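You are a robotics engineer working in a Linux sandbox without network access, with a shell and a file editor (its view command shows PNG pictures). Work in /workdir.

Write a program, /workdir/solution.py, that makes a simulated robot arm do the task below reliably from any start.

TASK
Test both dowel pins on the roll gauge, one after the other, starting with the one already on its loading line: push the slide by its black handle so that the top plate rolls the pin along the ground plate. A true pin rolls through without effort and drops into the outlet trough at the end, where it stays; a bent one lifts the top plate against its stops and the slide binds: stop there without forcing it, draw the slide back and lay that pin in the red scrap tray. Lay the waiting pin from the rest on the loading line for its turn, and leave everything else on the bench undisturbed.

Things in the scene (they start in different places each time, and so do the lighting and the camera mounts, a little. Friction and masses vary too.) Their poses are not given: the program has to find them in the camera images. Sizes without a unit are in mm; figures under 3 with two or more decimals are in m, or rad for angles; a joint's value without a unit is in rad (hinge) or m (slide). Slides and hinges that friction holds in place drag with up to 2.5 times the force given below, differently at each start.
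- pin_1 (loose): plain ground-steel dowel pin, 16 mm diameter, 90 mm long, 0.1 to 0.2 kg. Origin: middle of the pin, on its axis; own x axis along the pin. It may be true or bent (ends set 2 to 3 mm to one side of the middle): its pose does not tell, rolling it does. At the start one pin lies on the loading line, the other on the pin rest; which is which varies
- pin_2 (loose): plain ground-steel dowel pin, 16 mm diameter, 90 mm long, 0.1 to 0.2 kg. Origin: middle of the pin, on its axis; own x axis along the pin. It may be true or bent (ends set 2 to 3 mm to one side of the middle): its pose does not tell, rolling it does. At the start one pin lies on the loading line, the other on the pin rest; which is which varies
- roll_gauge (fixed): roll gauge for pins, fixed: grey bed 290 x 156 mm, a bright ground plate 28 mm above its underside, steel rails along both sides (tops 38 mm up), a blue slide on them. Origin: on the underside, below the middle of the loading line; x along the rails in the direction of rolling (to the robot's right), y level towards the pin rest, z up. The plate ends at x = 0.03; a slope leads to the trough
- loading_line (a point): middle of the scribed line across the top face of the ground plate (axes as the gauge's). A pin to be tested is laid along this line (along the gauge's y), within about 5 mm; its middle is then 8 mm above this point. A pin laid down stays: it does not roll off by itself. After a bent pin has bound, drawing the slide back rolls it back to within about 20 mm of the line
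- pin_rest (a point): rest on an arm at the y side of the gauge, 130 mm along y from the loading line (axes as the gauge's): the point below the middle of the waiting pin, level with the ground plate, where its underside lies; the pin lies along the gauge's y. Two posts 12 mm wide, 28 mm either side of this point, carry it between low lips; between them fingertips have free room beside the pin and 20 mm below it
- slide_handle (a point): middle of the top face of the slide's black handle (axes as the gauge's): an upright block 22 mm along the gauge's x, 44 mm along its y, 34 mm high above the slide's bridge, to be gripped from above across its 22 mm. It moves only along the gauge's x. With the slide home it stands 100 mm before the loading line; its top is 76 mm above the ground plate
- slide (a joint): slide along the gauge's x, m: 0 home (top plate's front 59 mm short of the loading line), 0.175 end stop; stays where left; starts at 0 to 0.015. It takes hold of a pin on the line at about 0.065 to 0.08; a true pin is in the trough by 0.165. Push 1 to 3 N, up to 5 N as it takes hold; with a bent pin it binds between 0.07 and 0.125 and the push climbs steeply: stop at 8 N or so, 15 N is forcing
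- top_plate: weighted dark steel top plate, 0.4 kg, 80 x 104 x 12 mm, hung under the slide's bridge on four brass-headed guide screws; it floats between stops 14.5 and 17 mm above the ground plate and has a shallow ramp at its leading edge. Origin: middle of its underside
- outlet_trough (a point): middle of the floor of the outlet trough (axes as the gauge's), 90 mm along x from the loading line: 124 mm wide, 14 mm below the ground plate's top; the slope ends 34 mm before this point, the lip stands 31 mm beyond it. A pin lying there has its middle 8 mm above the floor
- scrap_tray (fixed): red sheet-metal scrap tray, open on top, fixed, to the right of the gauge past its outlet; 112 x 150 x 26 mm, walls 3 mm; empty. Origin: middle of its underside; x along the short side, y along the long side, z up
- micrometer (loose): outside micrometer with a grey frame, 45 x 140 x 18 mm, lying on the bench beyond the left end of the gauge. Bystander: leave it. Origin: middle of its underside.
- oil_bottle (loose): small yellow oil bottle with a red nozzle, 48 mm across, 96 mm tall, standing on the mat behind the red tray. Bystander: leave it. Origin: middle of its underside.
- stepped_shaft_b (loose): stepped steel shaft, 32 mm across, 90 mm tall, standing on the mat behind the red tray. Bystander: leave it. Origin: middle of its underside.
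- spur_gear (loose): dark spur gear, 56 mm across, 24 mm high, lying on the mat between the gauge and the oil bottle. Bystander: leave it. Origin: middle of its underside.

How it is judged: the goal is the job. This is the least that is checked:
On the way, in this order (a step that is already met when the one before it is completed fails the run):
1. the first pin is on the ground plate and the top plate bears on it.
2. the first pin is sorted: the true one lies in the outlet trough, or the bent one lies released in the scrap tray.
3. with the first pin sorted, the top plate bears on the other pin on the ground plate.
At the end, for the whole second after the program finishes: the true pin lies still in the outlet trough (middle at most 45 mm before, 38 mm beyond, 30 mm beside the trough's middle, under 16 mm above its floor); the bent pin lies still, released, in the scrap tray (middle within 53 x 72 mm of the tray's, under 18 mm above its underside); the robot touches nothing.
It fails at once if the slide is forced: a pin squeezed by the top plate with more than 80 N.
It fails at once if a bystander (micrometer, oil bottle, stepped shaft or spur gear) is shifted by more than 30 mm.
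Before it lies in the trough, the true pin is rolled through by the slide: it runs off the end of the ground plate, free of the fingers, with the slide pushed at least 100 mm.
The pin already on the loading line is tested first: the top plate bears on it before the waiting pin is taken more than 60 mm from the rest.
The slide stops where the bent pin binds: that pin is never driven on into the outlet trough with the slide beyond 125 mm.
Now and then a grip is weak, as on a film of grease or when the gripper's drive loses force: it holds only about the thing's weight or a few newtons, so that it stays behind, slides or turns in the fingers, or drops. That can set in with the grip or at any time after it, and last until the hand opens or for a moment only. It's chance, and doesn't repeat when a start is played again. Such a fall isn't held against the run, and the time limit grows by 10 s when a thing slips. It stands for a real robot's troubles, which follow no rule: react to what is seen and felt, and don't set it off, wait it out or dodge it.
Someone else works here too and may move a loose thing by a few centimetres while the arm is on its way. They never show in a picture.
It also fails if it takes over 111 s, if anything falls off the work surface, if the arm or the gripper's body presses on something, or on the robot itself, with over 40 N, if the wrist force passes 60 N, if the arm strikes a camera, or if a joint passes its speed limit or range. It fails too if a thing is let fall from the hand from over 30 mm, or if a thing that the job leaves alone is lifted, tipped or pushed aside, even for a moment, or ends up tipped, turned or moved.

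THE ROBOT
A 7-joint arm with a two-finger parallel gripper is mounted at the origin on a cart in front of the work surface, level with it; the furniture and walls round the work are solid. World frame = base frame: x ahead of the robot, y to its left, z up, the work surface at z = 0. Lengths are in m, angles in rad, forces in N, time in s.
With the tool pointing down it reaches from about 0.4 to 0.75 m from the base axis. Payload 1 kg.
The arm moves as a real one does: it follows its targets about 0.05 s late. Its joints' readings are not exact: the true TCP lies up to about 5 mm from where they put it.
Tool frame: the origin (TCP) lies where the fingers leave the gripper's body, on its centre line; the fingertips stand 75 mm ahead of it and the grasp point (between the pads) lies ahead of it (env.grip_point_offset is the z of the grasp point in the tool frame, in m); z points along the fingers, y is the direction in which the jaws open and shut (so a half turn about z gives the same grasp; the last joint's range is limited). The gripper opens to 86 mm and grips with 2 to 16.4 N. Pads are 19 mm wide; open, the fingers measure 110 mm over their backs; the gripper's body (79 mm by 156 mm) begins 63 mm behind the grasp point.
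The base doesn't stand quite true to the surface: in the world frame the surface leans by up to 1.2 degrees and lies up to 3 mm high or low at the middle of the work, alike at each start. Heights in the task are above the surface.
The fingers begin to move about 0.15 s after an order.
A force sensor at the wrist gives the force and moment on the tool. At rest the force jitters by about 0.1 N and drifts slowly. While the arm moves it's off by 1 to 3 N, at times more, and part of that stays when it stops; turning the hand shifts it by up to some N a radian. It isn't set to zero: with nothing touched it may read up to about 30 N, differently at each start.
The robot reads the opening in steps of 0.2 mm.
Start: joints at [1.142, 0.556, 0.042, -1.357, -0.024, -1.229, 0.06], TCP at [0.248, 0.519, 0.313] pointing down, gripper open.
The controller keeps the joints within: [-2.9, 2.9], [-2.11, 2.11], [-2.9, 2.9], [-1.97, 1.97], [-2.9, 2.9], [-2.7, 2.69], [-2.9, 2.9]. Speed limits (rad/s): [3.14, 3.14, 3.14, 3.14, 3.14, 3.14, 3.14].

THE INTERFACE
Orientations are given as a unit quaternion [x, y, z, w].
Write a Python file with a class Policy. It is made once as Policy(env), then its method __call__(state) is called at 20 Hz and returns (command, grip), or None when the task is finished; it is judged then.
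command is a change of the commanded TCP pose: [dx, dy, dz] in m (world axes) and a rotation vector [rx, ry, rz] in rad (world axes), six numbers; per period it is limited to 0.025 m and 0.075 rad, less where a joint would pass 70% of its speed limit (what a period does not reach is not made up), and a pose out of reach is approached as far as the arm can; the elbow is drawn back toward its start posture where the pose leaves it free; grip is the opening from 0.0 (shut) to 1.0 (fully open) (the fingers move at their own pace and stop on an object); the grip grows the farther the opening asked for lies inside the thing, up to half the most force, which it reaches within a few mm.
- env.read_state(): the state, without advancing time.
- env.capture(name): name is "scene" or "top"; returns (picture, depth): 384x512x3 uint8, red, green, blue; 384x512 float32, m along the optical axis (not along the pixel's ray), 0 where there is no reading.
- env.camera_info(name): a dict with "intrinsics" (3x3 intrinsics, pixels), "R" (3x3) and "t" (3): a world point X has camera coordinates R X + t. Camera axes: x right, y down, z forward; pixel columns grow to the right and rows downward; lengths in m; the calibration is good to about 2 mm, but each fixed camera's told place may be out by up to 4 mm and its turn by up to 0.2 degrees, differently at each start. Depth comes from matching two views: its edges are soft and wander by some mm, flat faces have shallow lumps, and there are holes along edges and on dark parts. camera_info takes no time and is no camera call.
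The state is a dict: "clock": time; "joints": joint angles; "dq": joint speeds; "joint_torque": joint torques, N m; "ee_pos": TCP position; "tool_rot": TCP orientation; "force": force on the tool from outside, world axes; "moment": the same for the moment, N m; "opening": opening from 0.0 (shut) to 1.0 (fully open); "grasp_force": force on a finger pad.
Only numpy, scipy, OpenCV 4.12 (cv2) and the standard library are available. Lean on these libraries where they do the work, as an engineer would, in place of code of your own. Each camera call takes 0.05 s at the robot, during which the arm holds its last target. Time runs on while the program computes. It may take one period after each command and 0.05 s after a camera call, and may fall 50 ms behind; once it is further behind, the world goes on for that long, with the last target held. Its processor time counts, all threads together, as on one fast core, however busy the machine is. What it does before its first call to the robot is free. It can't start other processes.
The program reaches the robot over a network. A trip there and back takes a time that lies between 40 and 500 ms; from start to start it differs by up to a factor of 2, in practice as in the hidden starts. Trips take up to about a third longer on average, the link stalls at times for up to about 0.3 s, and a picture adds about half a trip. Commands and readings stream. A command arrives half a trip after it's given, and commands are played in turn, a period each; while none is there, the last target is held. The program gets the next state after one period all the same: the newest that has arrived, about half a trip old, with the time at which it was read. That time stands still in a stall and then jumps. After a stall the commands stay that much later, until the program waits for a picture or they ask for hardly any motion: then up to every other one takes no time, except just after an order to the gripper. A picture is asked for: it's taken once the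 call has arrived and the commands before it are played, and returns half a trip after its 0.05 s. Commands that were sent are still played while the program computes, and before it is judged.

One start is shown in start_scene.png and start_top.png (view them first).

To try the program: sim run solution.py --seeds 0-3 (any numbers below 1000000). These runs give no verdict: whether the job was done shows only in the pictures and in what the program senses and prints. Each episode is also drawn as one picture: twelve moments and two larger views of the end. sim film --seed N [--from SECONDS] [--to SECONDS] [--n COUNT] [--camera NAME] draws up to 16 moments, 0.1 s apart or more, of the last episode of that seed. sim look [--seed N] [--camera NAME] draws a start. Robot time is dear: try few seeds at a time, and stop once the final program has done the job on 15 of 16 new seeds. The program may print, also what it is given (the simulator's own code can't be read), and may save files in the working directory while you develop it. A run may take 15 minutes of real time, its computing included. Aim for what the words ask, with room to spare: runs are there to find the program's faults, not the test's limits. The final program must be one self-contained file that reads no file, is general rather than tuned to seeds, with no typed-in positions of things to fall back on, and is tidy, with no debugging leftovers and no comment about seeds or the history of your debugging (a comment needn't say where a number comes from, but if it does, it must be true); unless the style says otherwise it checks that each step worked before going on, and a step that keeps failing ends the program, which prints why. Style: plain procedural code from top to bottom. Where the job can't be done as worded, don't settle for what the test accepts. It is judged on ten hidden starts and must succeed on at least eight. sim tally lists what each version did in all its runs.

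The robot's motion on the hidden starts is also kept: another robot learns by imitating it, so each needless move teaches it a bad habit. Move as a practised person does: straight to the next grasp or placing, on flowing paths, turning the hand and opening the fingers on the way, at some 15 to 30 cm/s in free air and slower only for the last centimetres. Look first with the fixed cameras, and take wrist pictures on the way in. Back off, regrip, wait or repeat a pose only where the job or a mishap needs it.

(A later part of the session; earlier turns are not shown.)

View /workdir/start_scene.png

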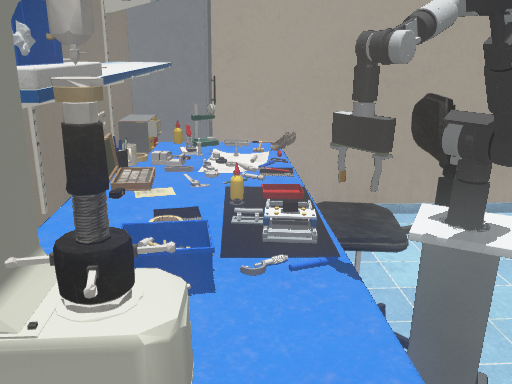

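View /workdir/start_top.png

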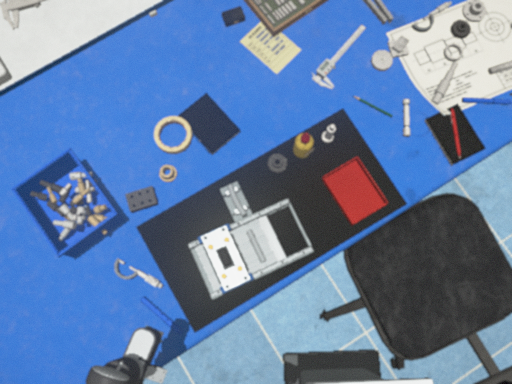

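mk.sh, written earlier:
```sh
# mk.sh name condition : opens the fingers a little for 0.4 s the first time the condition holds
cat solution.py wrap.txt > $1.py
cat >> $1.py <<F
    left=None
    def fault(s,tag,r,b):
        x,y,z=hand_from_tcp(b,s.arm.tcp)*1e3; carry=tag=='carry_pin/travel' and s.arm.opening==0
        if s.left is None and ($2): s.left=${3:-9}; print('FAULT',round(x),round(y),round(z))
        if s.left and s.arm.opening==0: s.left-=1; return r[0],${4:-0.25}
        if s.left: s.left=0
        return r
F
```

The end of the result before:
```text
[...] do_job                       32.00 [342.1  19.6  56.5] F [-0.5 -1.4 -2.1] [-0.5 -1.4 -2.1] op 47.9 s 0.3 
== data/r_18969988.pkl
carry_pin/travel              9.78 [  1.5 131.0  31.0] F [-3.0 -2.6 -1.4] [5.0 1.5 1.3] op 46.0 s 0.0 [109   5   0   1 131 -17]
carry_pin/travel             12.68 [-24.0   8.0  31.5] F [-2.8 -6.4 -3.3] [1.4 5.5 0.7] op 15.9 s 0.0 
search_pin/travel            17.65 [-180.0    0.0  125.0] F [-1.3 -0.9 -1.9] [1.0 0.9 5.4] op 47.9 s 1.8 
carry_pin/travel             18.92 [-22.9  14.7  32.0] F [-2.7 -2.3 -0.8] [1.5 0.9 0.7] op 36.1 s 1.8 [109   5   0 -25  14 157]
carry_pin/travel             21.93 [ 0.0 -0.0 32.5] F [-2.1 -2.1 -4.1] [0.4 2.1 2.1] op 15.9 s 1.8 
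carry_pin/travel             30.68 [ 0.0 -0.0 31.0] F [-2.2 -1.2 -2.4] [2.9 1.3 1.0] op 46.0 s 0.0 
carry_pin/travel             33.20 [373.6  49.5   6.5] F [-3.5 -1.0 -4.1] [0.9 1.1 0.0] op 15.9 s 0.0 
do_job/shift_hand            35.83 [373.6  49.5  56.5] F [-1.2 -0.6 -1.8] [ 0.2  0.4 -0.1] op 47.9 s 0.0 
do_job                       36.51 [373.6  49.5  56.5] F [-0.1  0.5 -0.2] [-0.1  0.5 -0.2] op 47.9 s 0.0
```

```bash
cd /workdir; sim run solution.py --seeds 100-107 | grep -v "drawn\|printed"
```

```text
seed 100: ran (26.8 s, 0.45 s of it while the program computed)
  peaks (forces smoothed over 0.04 s; joint_speed as a share of its limit): {'wrist_N': 12.55, 'joint_speed': 0.34}
    pin 1 is bent: the slide bound
    pin 2 is true: it rolled through
seed 101: ran (28.52 s, 0.46 s of it while the program computed)
  peaks (forces smoothed over 0.04 s; joint_speed as a share of its limit): {'wrist_N': 13.63, 'joint_speed': 0.35}
    pin 1 is bent: the slide bound
    pin 2 is true: it rolled through
seed 102: ran (28.04 s, 0.52 s of it while the program computed)
  peaks (forces smoothed over 0.04 s; joint_speed as a share of its limit): {'wrist_N': 13.62, 'joint_speed': 0.34}
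    pin 1 is true: it rolled through
    pin 2 is bent: the slide bound
seed 103: ran (35.96 s, 0.82 s of it while the program computed)
  peaks (forces smoothed over 0.04 s; joint_speed as a share of its limit): {'wrist_N': 13.53, 'joint_speed': 0.34}
    pin 1 is true: it rolled through
    pin 2 is bent: the slide bound
    pin 2 was missed, slipped or met something: looking for it
seed 104: ran (27.44 s, 0.42 s of it while the program computed)
  peaks (forces smoothed over 0.04 s; joint_speed as a share of its limit): {'wrist_N': 14.3, 'joint_speed': 0.35}
    pin 1 is bent: the slide bound
    pin 2 is true: it rolled through
seed 105: ran (29.42 s, 0.52 s of it while the program computed)
  peaks (forces smoothed over 0.04 s; joint_speed as a share of its limit): {'wrist_N': 13.86, 'joint_speed': 0.33}
    pin 1 is true: it rolled through
    pin 2 is bent: the slide bound
seed 106: ran (26.31 s, 0.44 s of it while the program computed)
  peaks (forces smoothed over 0.04 s; joint_speed as a share of its limit): {'wrist_N': 11.78, 'joint_speed': 0.34}
    pin 1 is bent: the slide bound
    pin 2 is true: it rolled through
seed 107: ran (26.69 s, 0.45 s of it while the program computed)
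  peaks (forces smoothed over 0.04 s; joint_speed as a share of its limit): {'wrist_N': 13.37, 'joint_speed': 0.33}
    pin 1 is bent: the slide bound
    pin 2 is true: it rolled through
8 run
```

```bash
cd /workdir; sim run solution.py --seeds 108-115 | grep -v "drawn\|printed"; sim tally | tail -2; python3 - <<'E'
import cv2,glob,numpy as np
for nm,rg in(('a',range(100,108)),('b',range(108,116))):
    r=[]
    for s in rg:
        im=cv2.imread(glob.glob('pics/film_*_%d.png'%s)[0])
        a=np.hstack([cv2.resize(im[790:1040,190:500],(496,400),interpolation=2),cv2.resize(im[850:970,850:985],(450,400),interpolation=2)]);cv2.putText(a,str(s),(5,25),0,.8,(255,255,255),2);r.append(a)
    cv2.imwrite(nm+'.png',np.vstack([np.hstack(r[i:i+2]) for i in range(0,8,2)]))
E
```

View /workdir/a.png

View /workdir/b.png

```text
seed 108: ran (33.58 s, 0.88 s of it while the program computed)
  peaks (forces smoothed over 0.04 s; joint_speed as a share of its limit): {'wrist_N': 13.52, 'joint_speed': 0.33}
    pin 1 is true: it rolled through
    pin 2 was missed, slipped or met something: looking for it
    pin 2 is bent: the slide bound
seed 109: ran (28.59 s, 0.48 s of it while the program computed)
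  peaks (forces smoothed over 0.04 s; joint_speed as a share of its limit): {'wrist_N': 13.29, 'joint_speed': 0.33}
    pin 1 is bent: the slide bound
    pin 2 is true: it rolled through
seed 110: ran (26.92 s, 0.49 s of it while the program computed)
  peaks (forces smoothed over 0.04 s; joint_speed as a share of its limit): {'wrist_N': 12.85, 'joint_speed': 0.35}
    pin 1 is bent: the slide bound
    pin 2 is true: it rolled through
seed 111: ran (27.12 s, 0.48 s of it while the program computed)
  peaks (forces smoothed over 0.04 s; joint_speed as a share of its limit): {'wrist_N': 13.54, 'joint_speed': 0.33}
    pin 1 is bent: the slide bound
    pin 2 is true: it rolled through
seed 112: ran (27.89 s, 0.5 s of it while the program computed)
  peaks (forces smoothed over 0.04 s; joint_speed as a share of its limit): {'wrist_N': 12.97, 'joint_speed': 0.34}
    pin 1 is true: it rolled through
    pin 2 is bent: the slide bound
seed 113: ran (29.59 s, 0.52 s of it while the program computed)
  peaks (forces smoothed over 0.04 s; joint_speed as a share of its limit): {'wrist_N': 13.76, 'joint_speed': 0.35}
    pin 1 is true: it rolled through
    pin 2 is bent: the slide bound
seed 114: ran (28.72 s, 0.56 s of it while the program computed)
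  peaks (forces smoothed over 0.04 s; joint_speed as a share of its limit): {'wrist_N': 15.76, 'joint_speed': 0.33}
    pin 1 is true: it rolled through
    pin 2 is bent: the slide bound
seed 115: ran (28.62 s, 0.42 s of it while the program computed)
  peaks (forces smoothed over 0.04 s; joint_speed as a share of its limit): {'wrist_N': 13.76, 'joint_speed': 0.33}
    pin 1 is bent: the slide bound
    pin 2 is true: it rolled through
8 run
version 18, f6.py: 1 runs, on seeds 13; peak wrist force 13 N, highest fall 1 mm, largest shift of a thing to be left alone 0 mm
version 19, solution.py as it stands: 16 runs, on seeds 100-115; peak wrist force 16 N, highest fall 1 mm, largest shift of a thing to be left alone 0 mm
```

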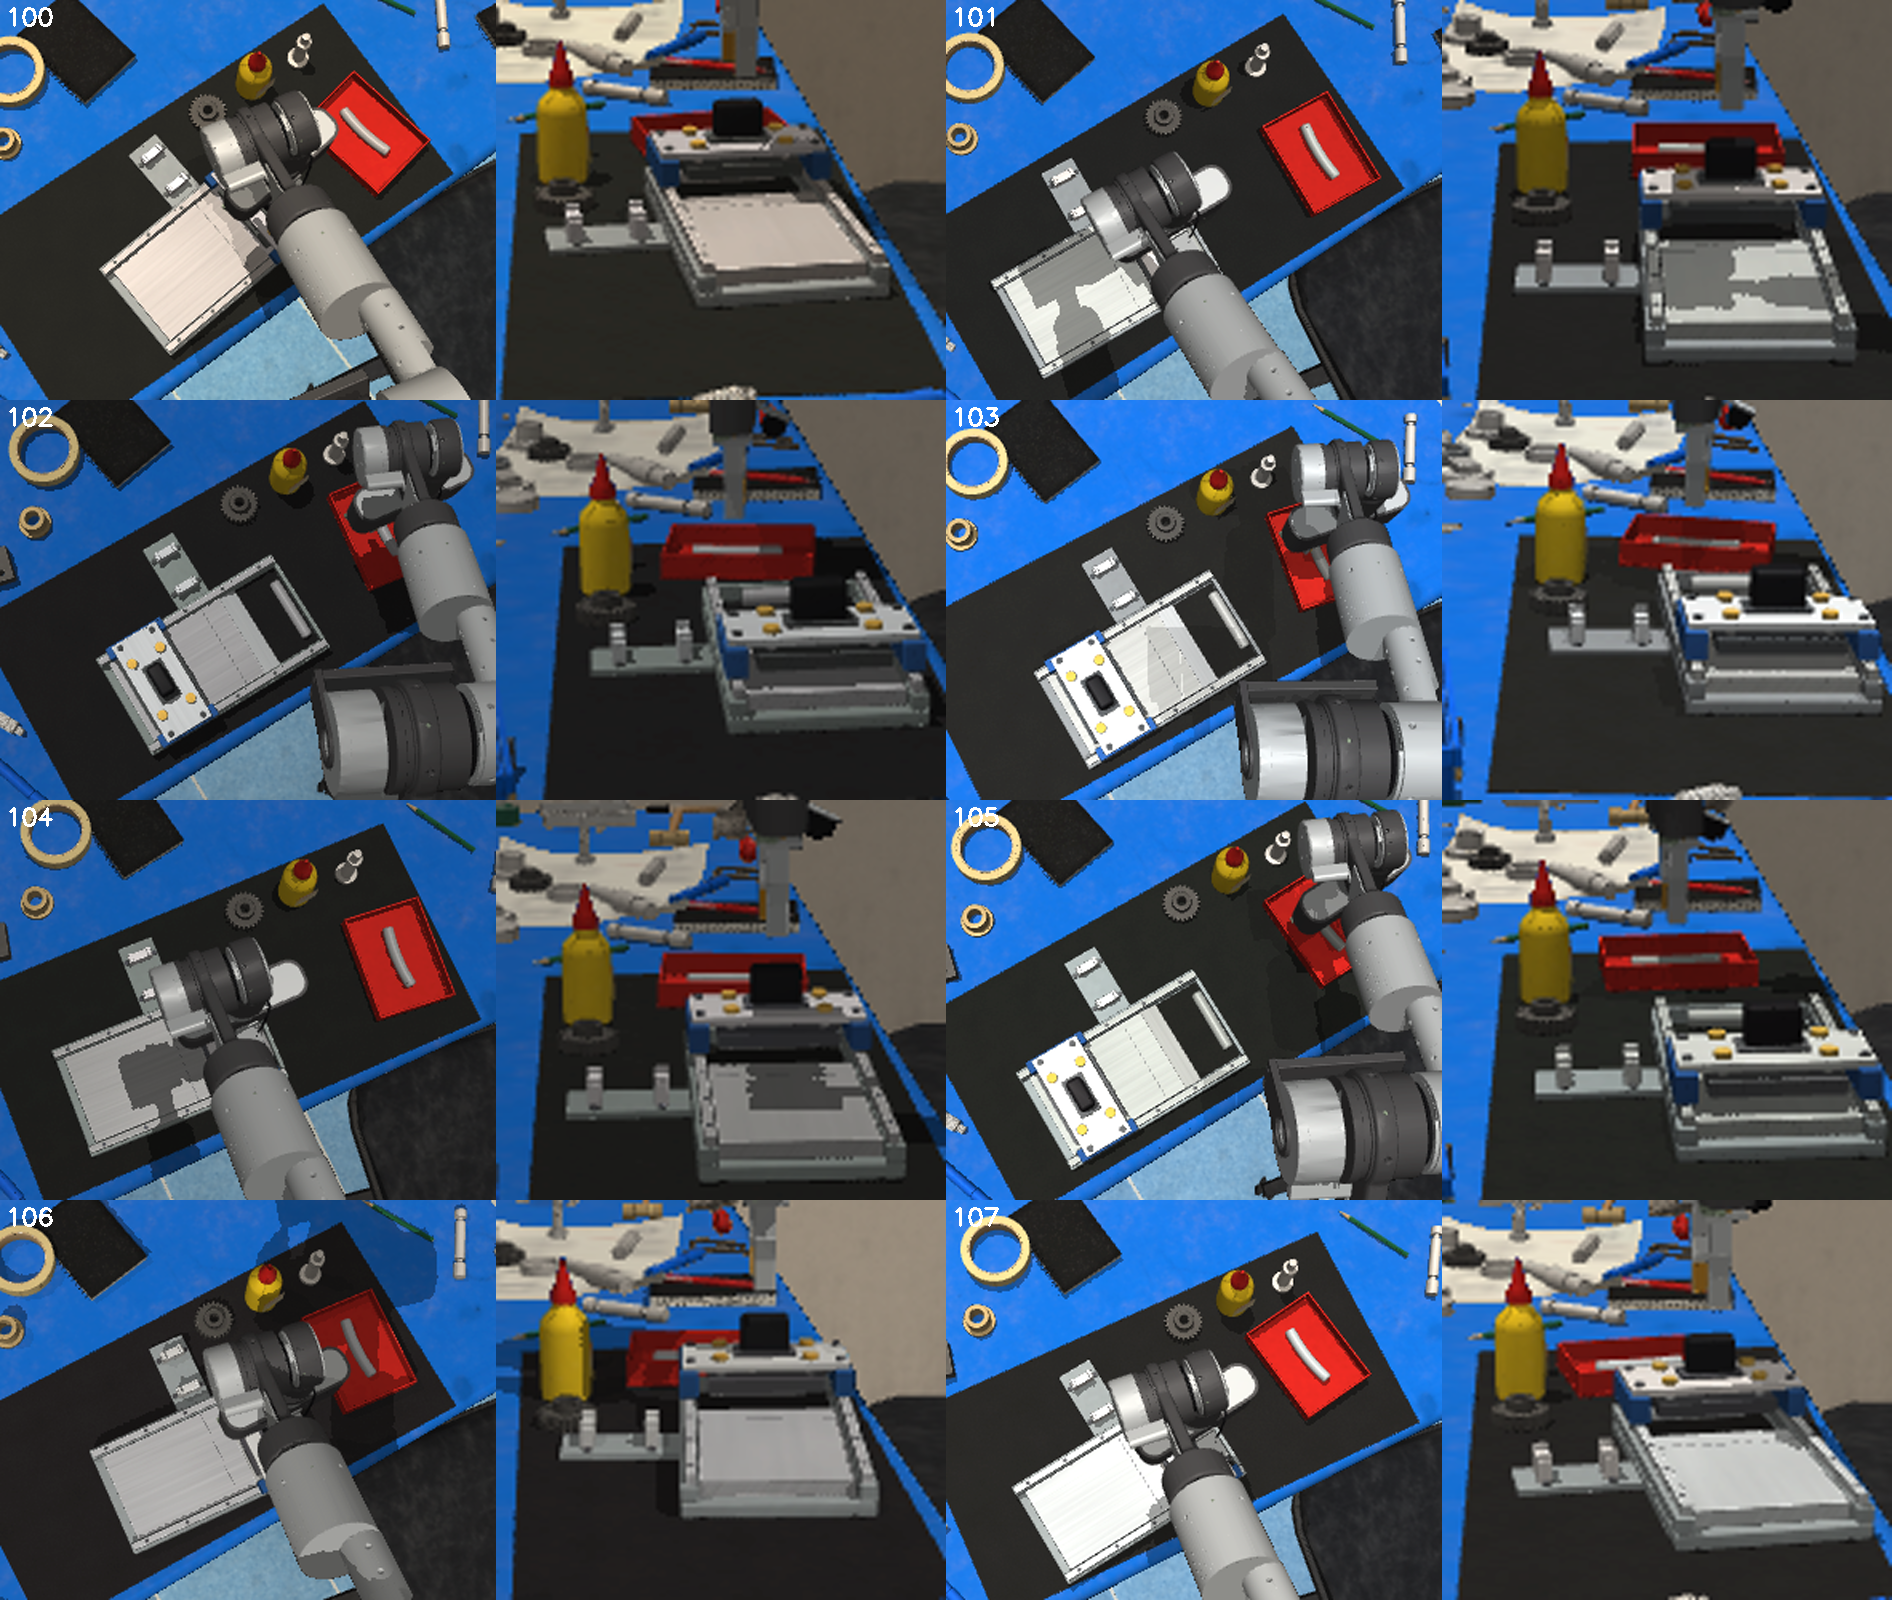

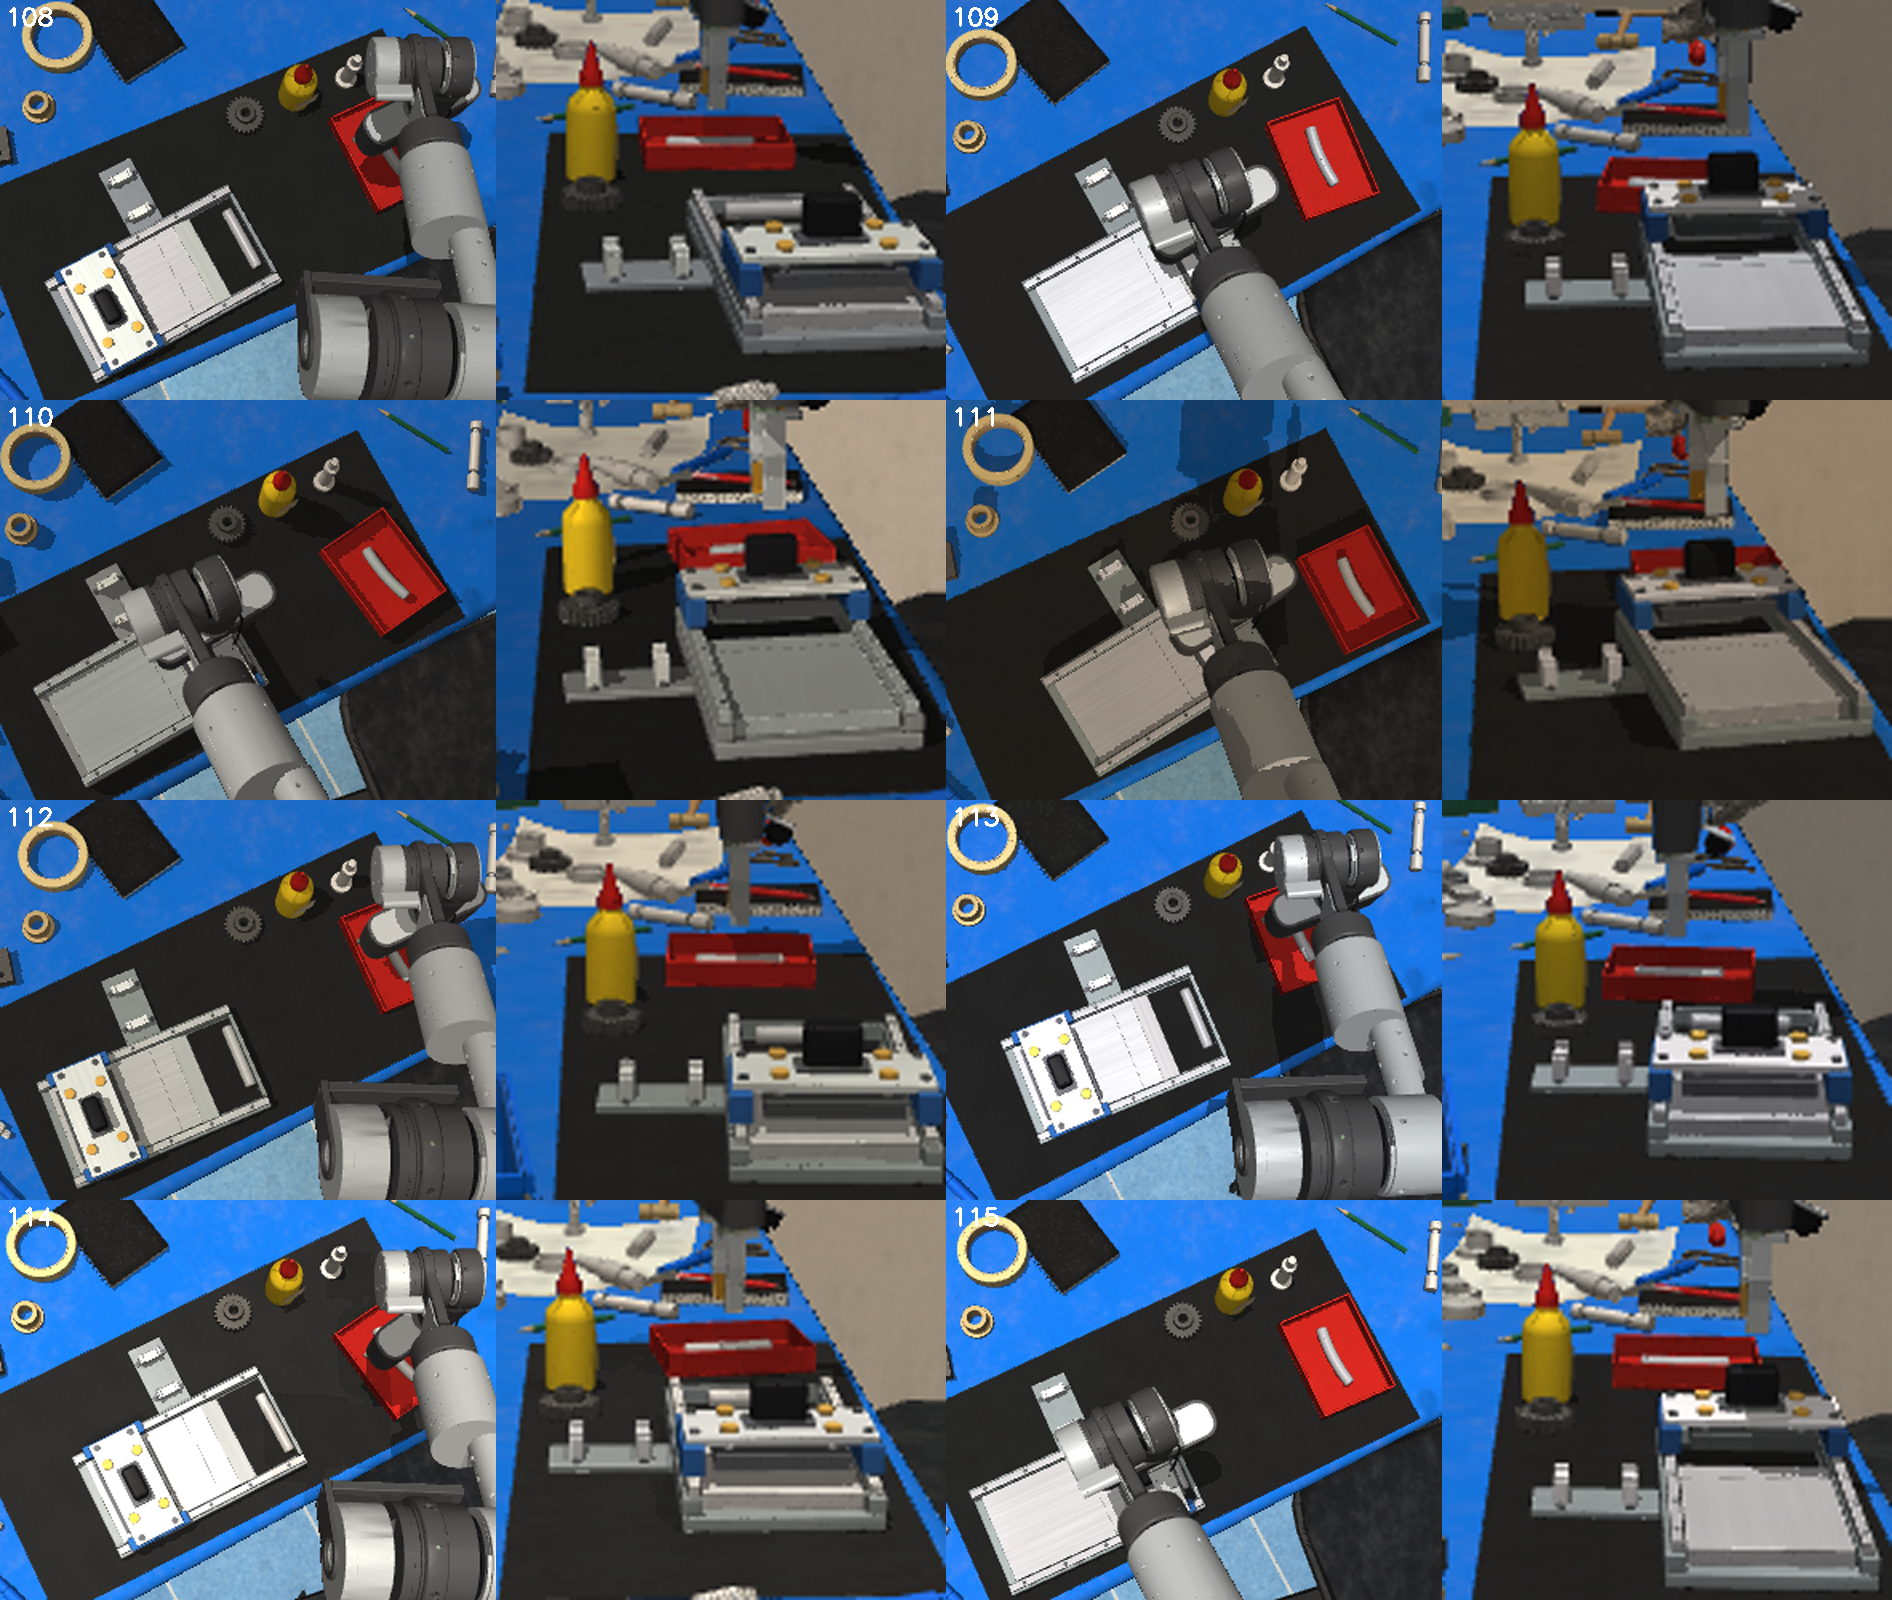

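```bash
cd /workdir; a=$(sim film --seed 103 --from 23.5 --to 30.5 --n 8 --camera top | cut -d' ' -f2); b=$(sim film --seed 108 --from 12.5 --to 17.5 --n 8 --camera top | cut -d' ' -f2); python3 -c "
import cv2,numpy as np
cv2.imwrite('pics/retries.png',cv2.resize(np.vstack([cv2.imread('$a'),cv2.imread('$b')]),None,fx=1.5,fy=1.5,interpolation=2))"
rm -rf data old __pycache__ probe.py exp1.py dev.py f?.py v*.py off*.py l.py tr.py rect.py show.py ed.py mk.sh wrap.txt a.png b.png c.png e0.png e1.png; ls; grep -n -i "seed\|debug\|open(\|pickle" solution.py; sim tally | tail -1
```

View /workdir/pics/retries.png

```text
pics
solution.py
start_scene.png
start_top.png
version 19, solution.py as it stands: 16 runs, on seeds 100-115; peak wrist force 16 N, highest fall 1 mm, largest shift of a thing to be left alone 0 mm
```

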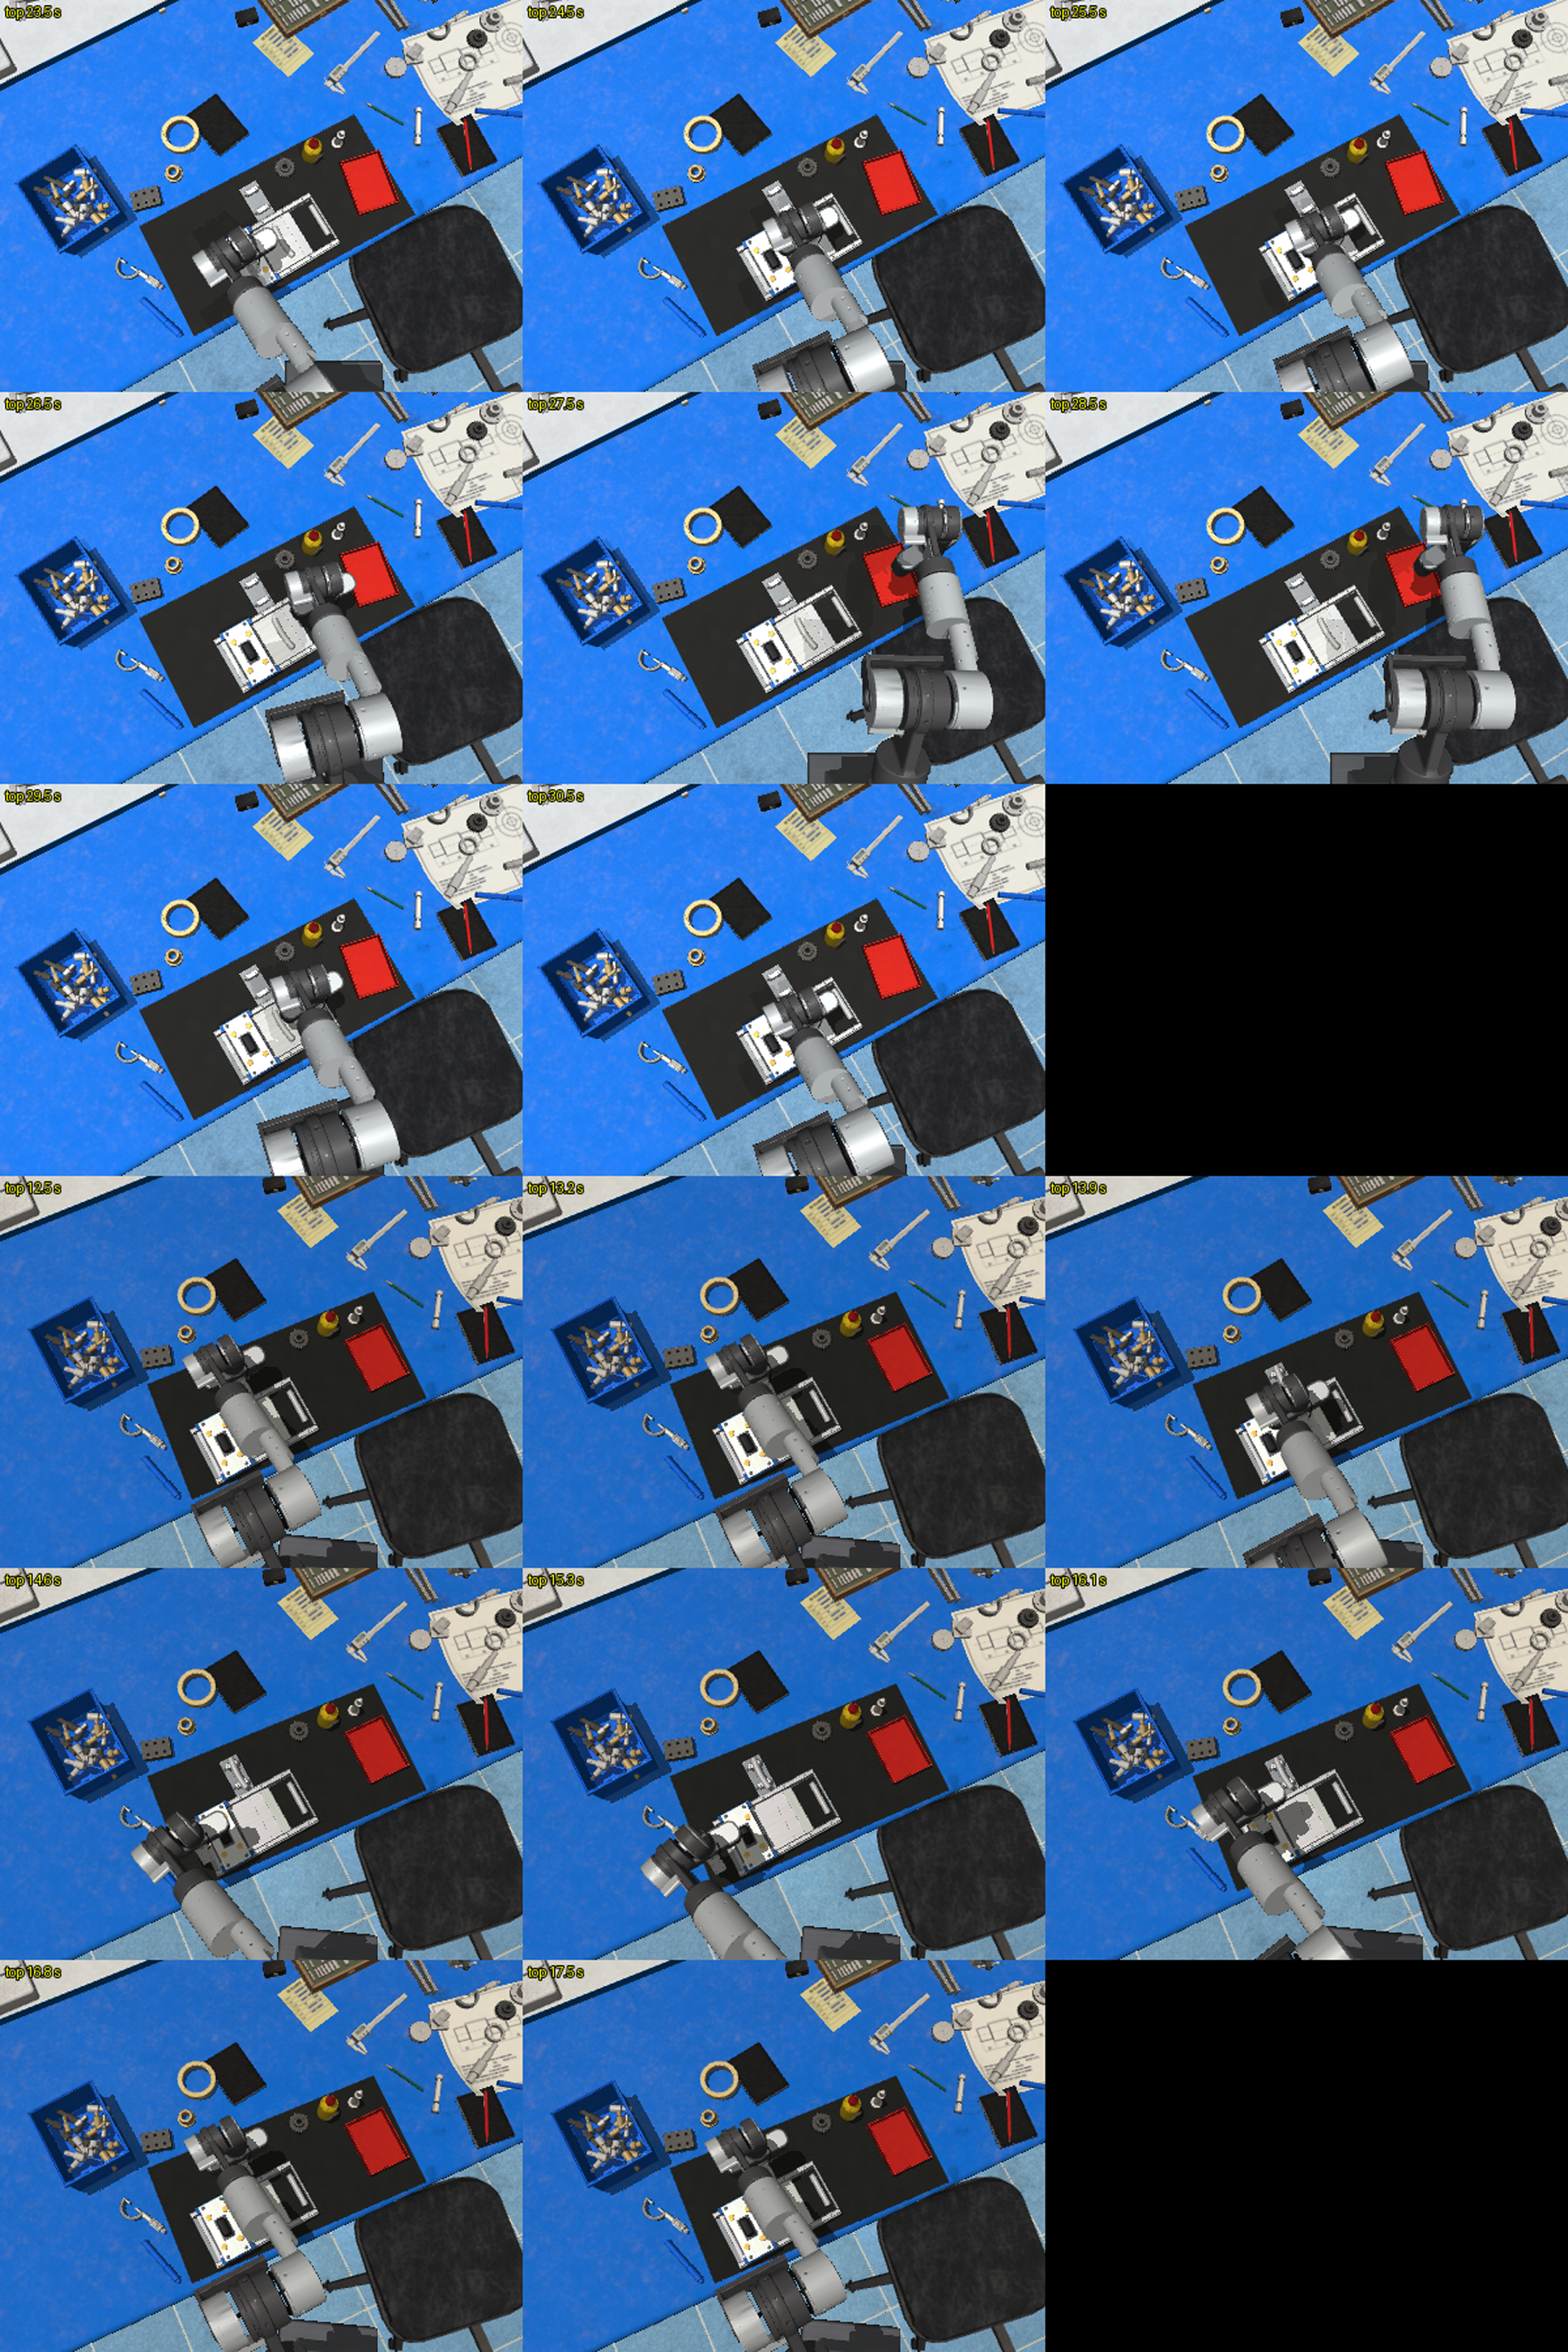

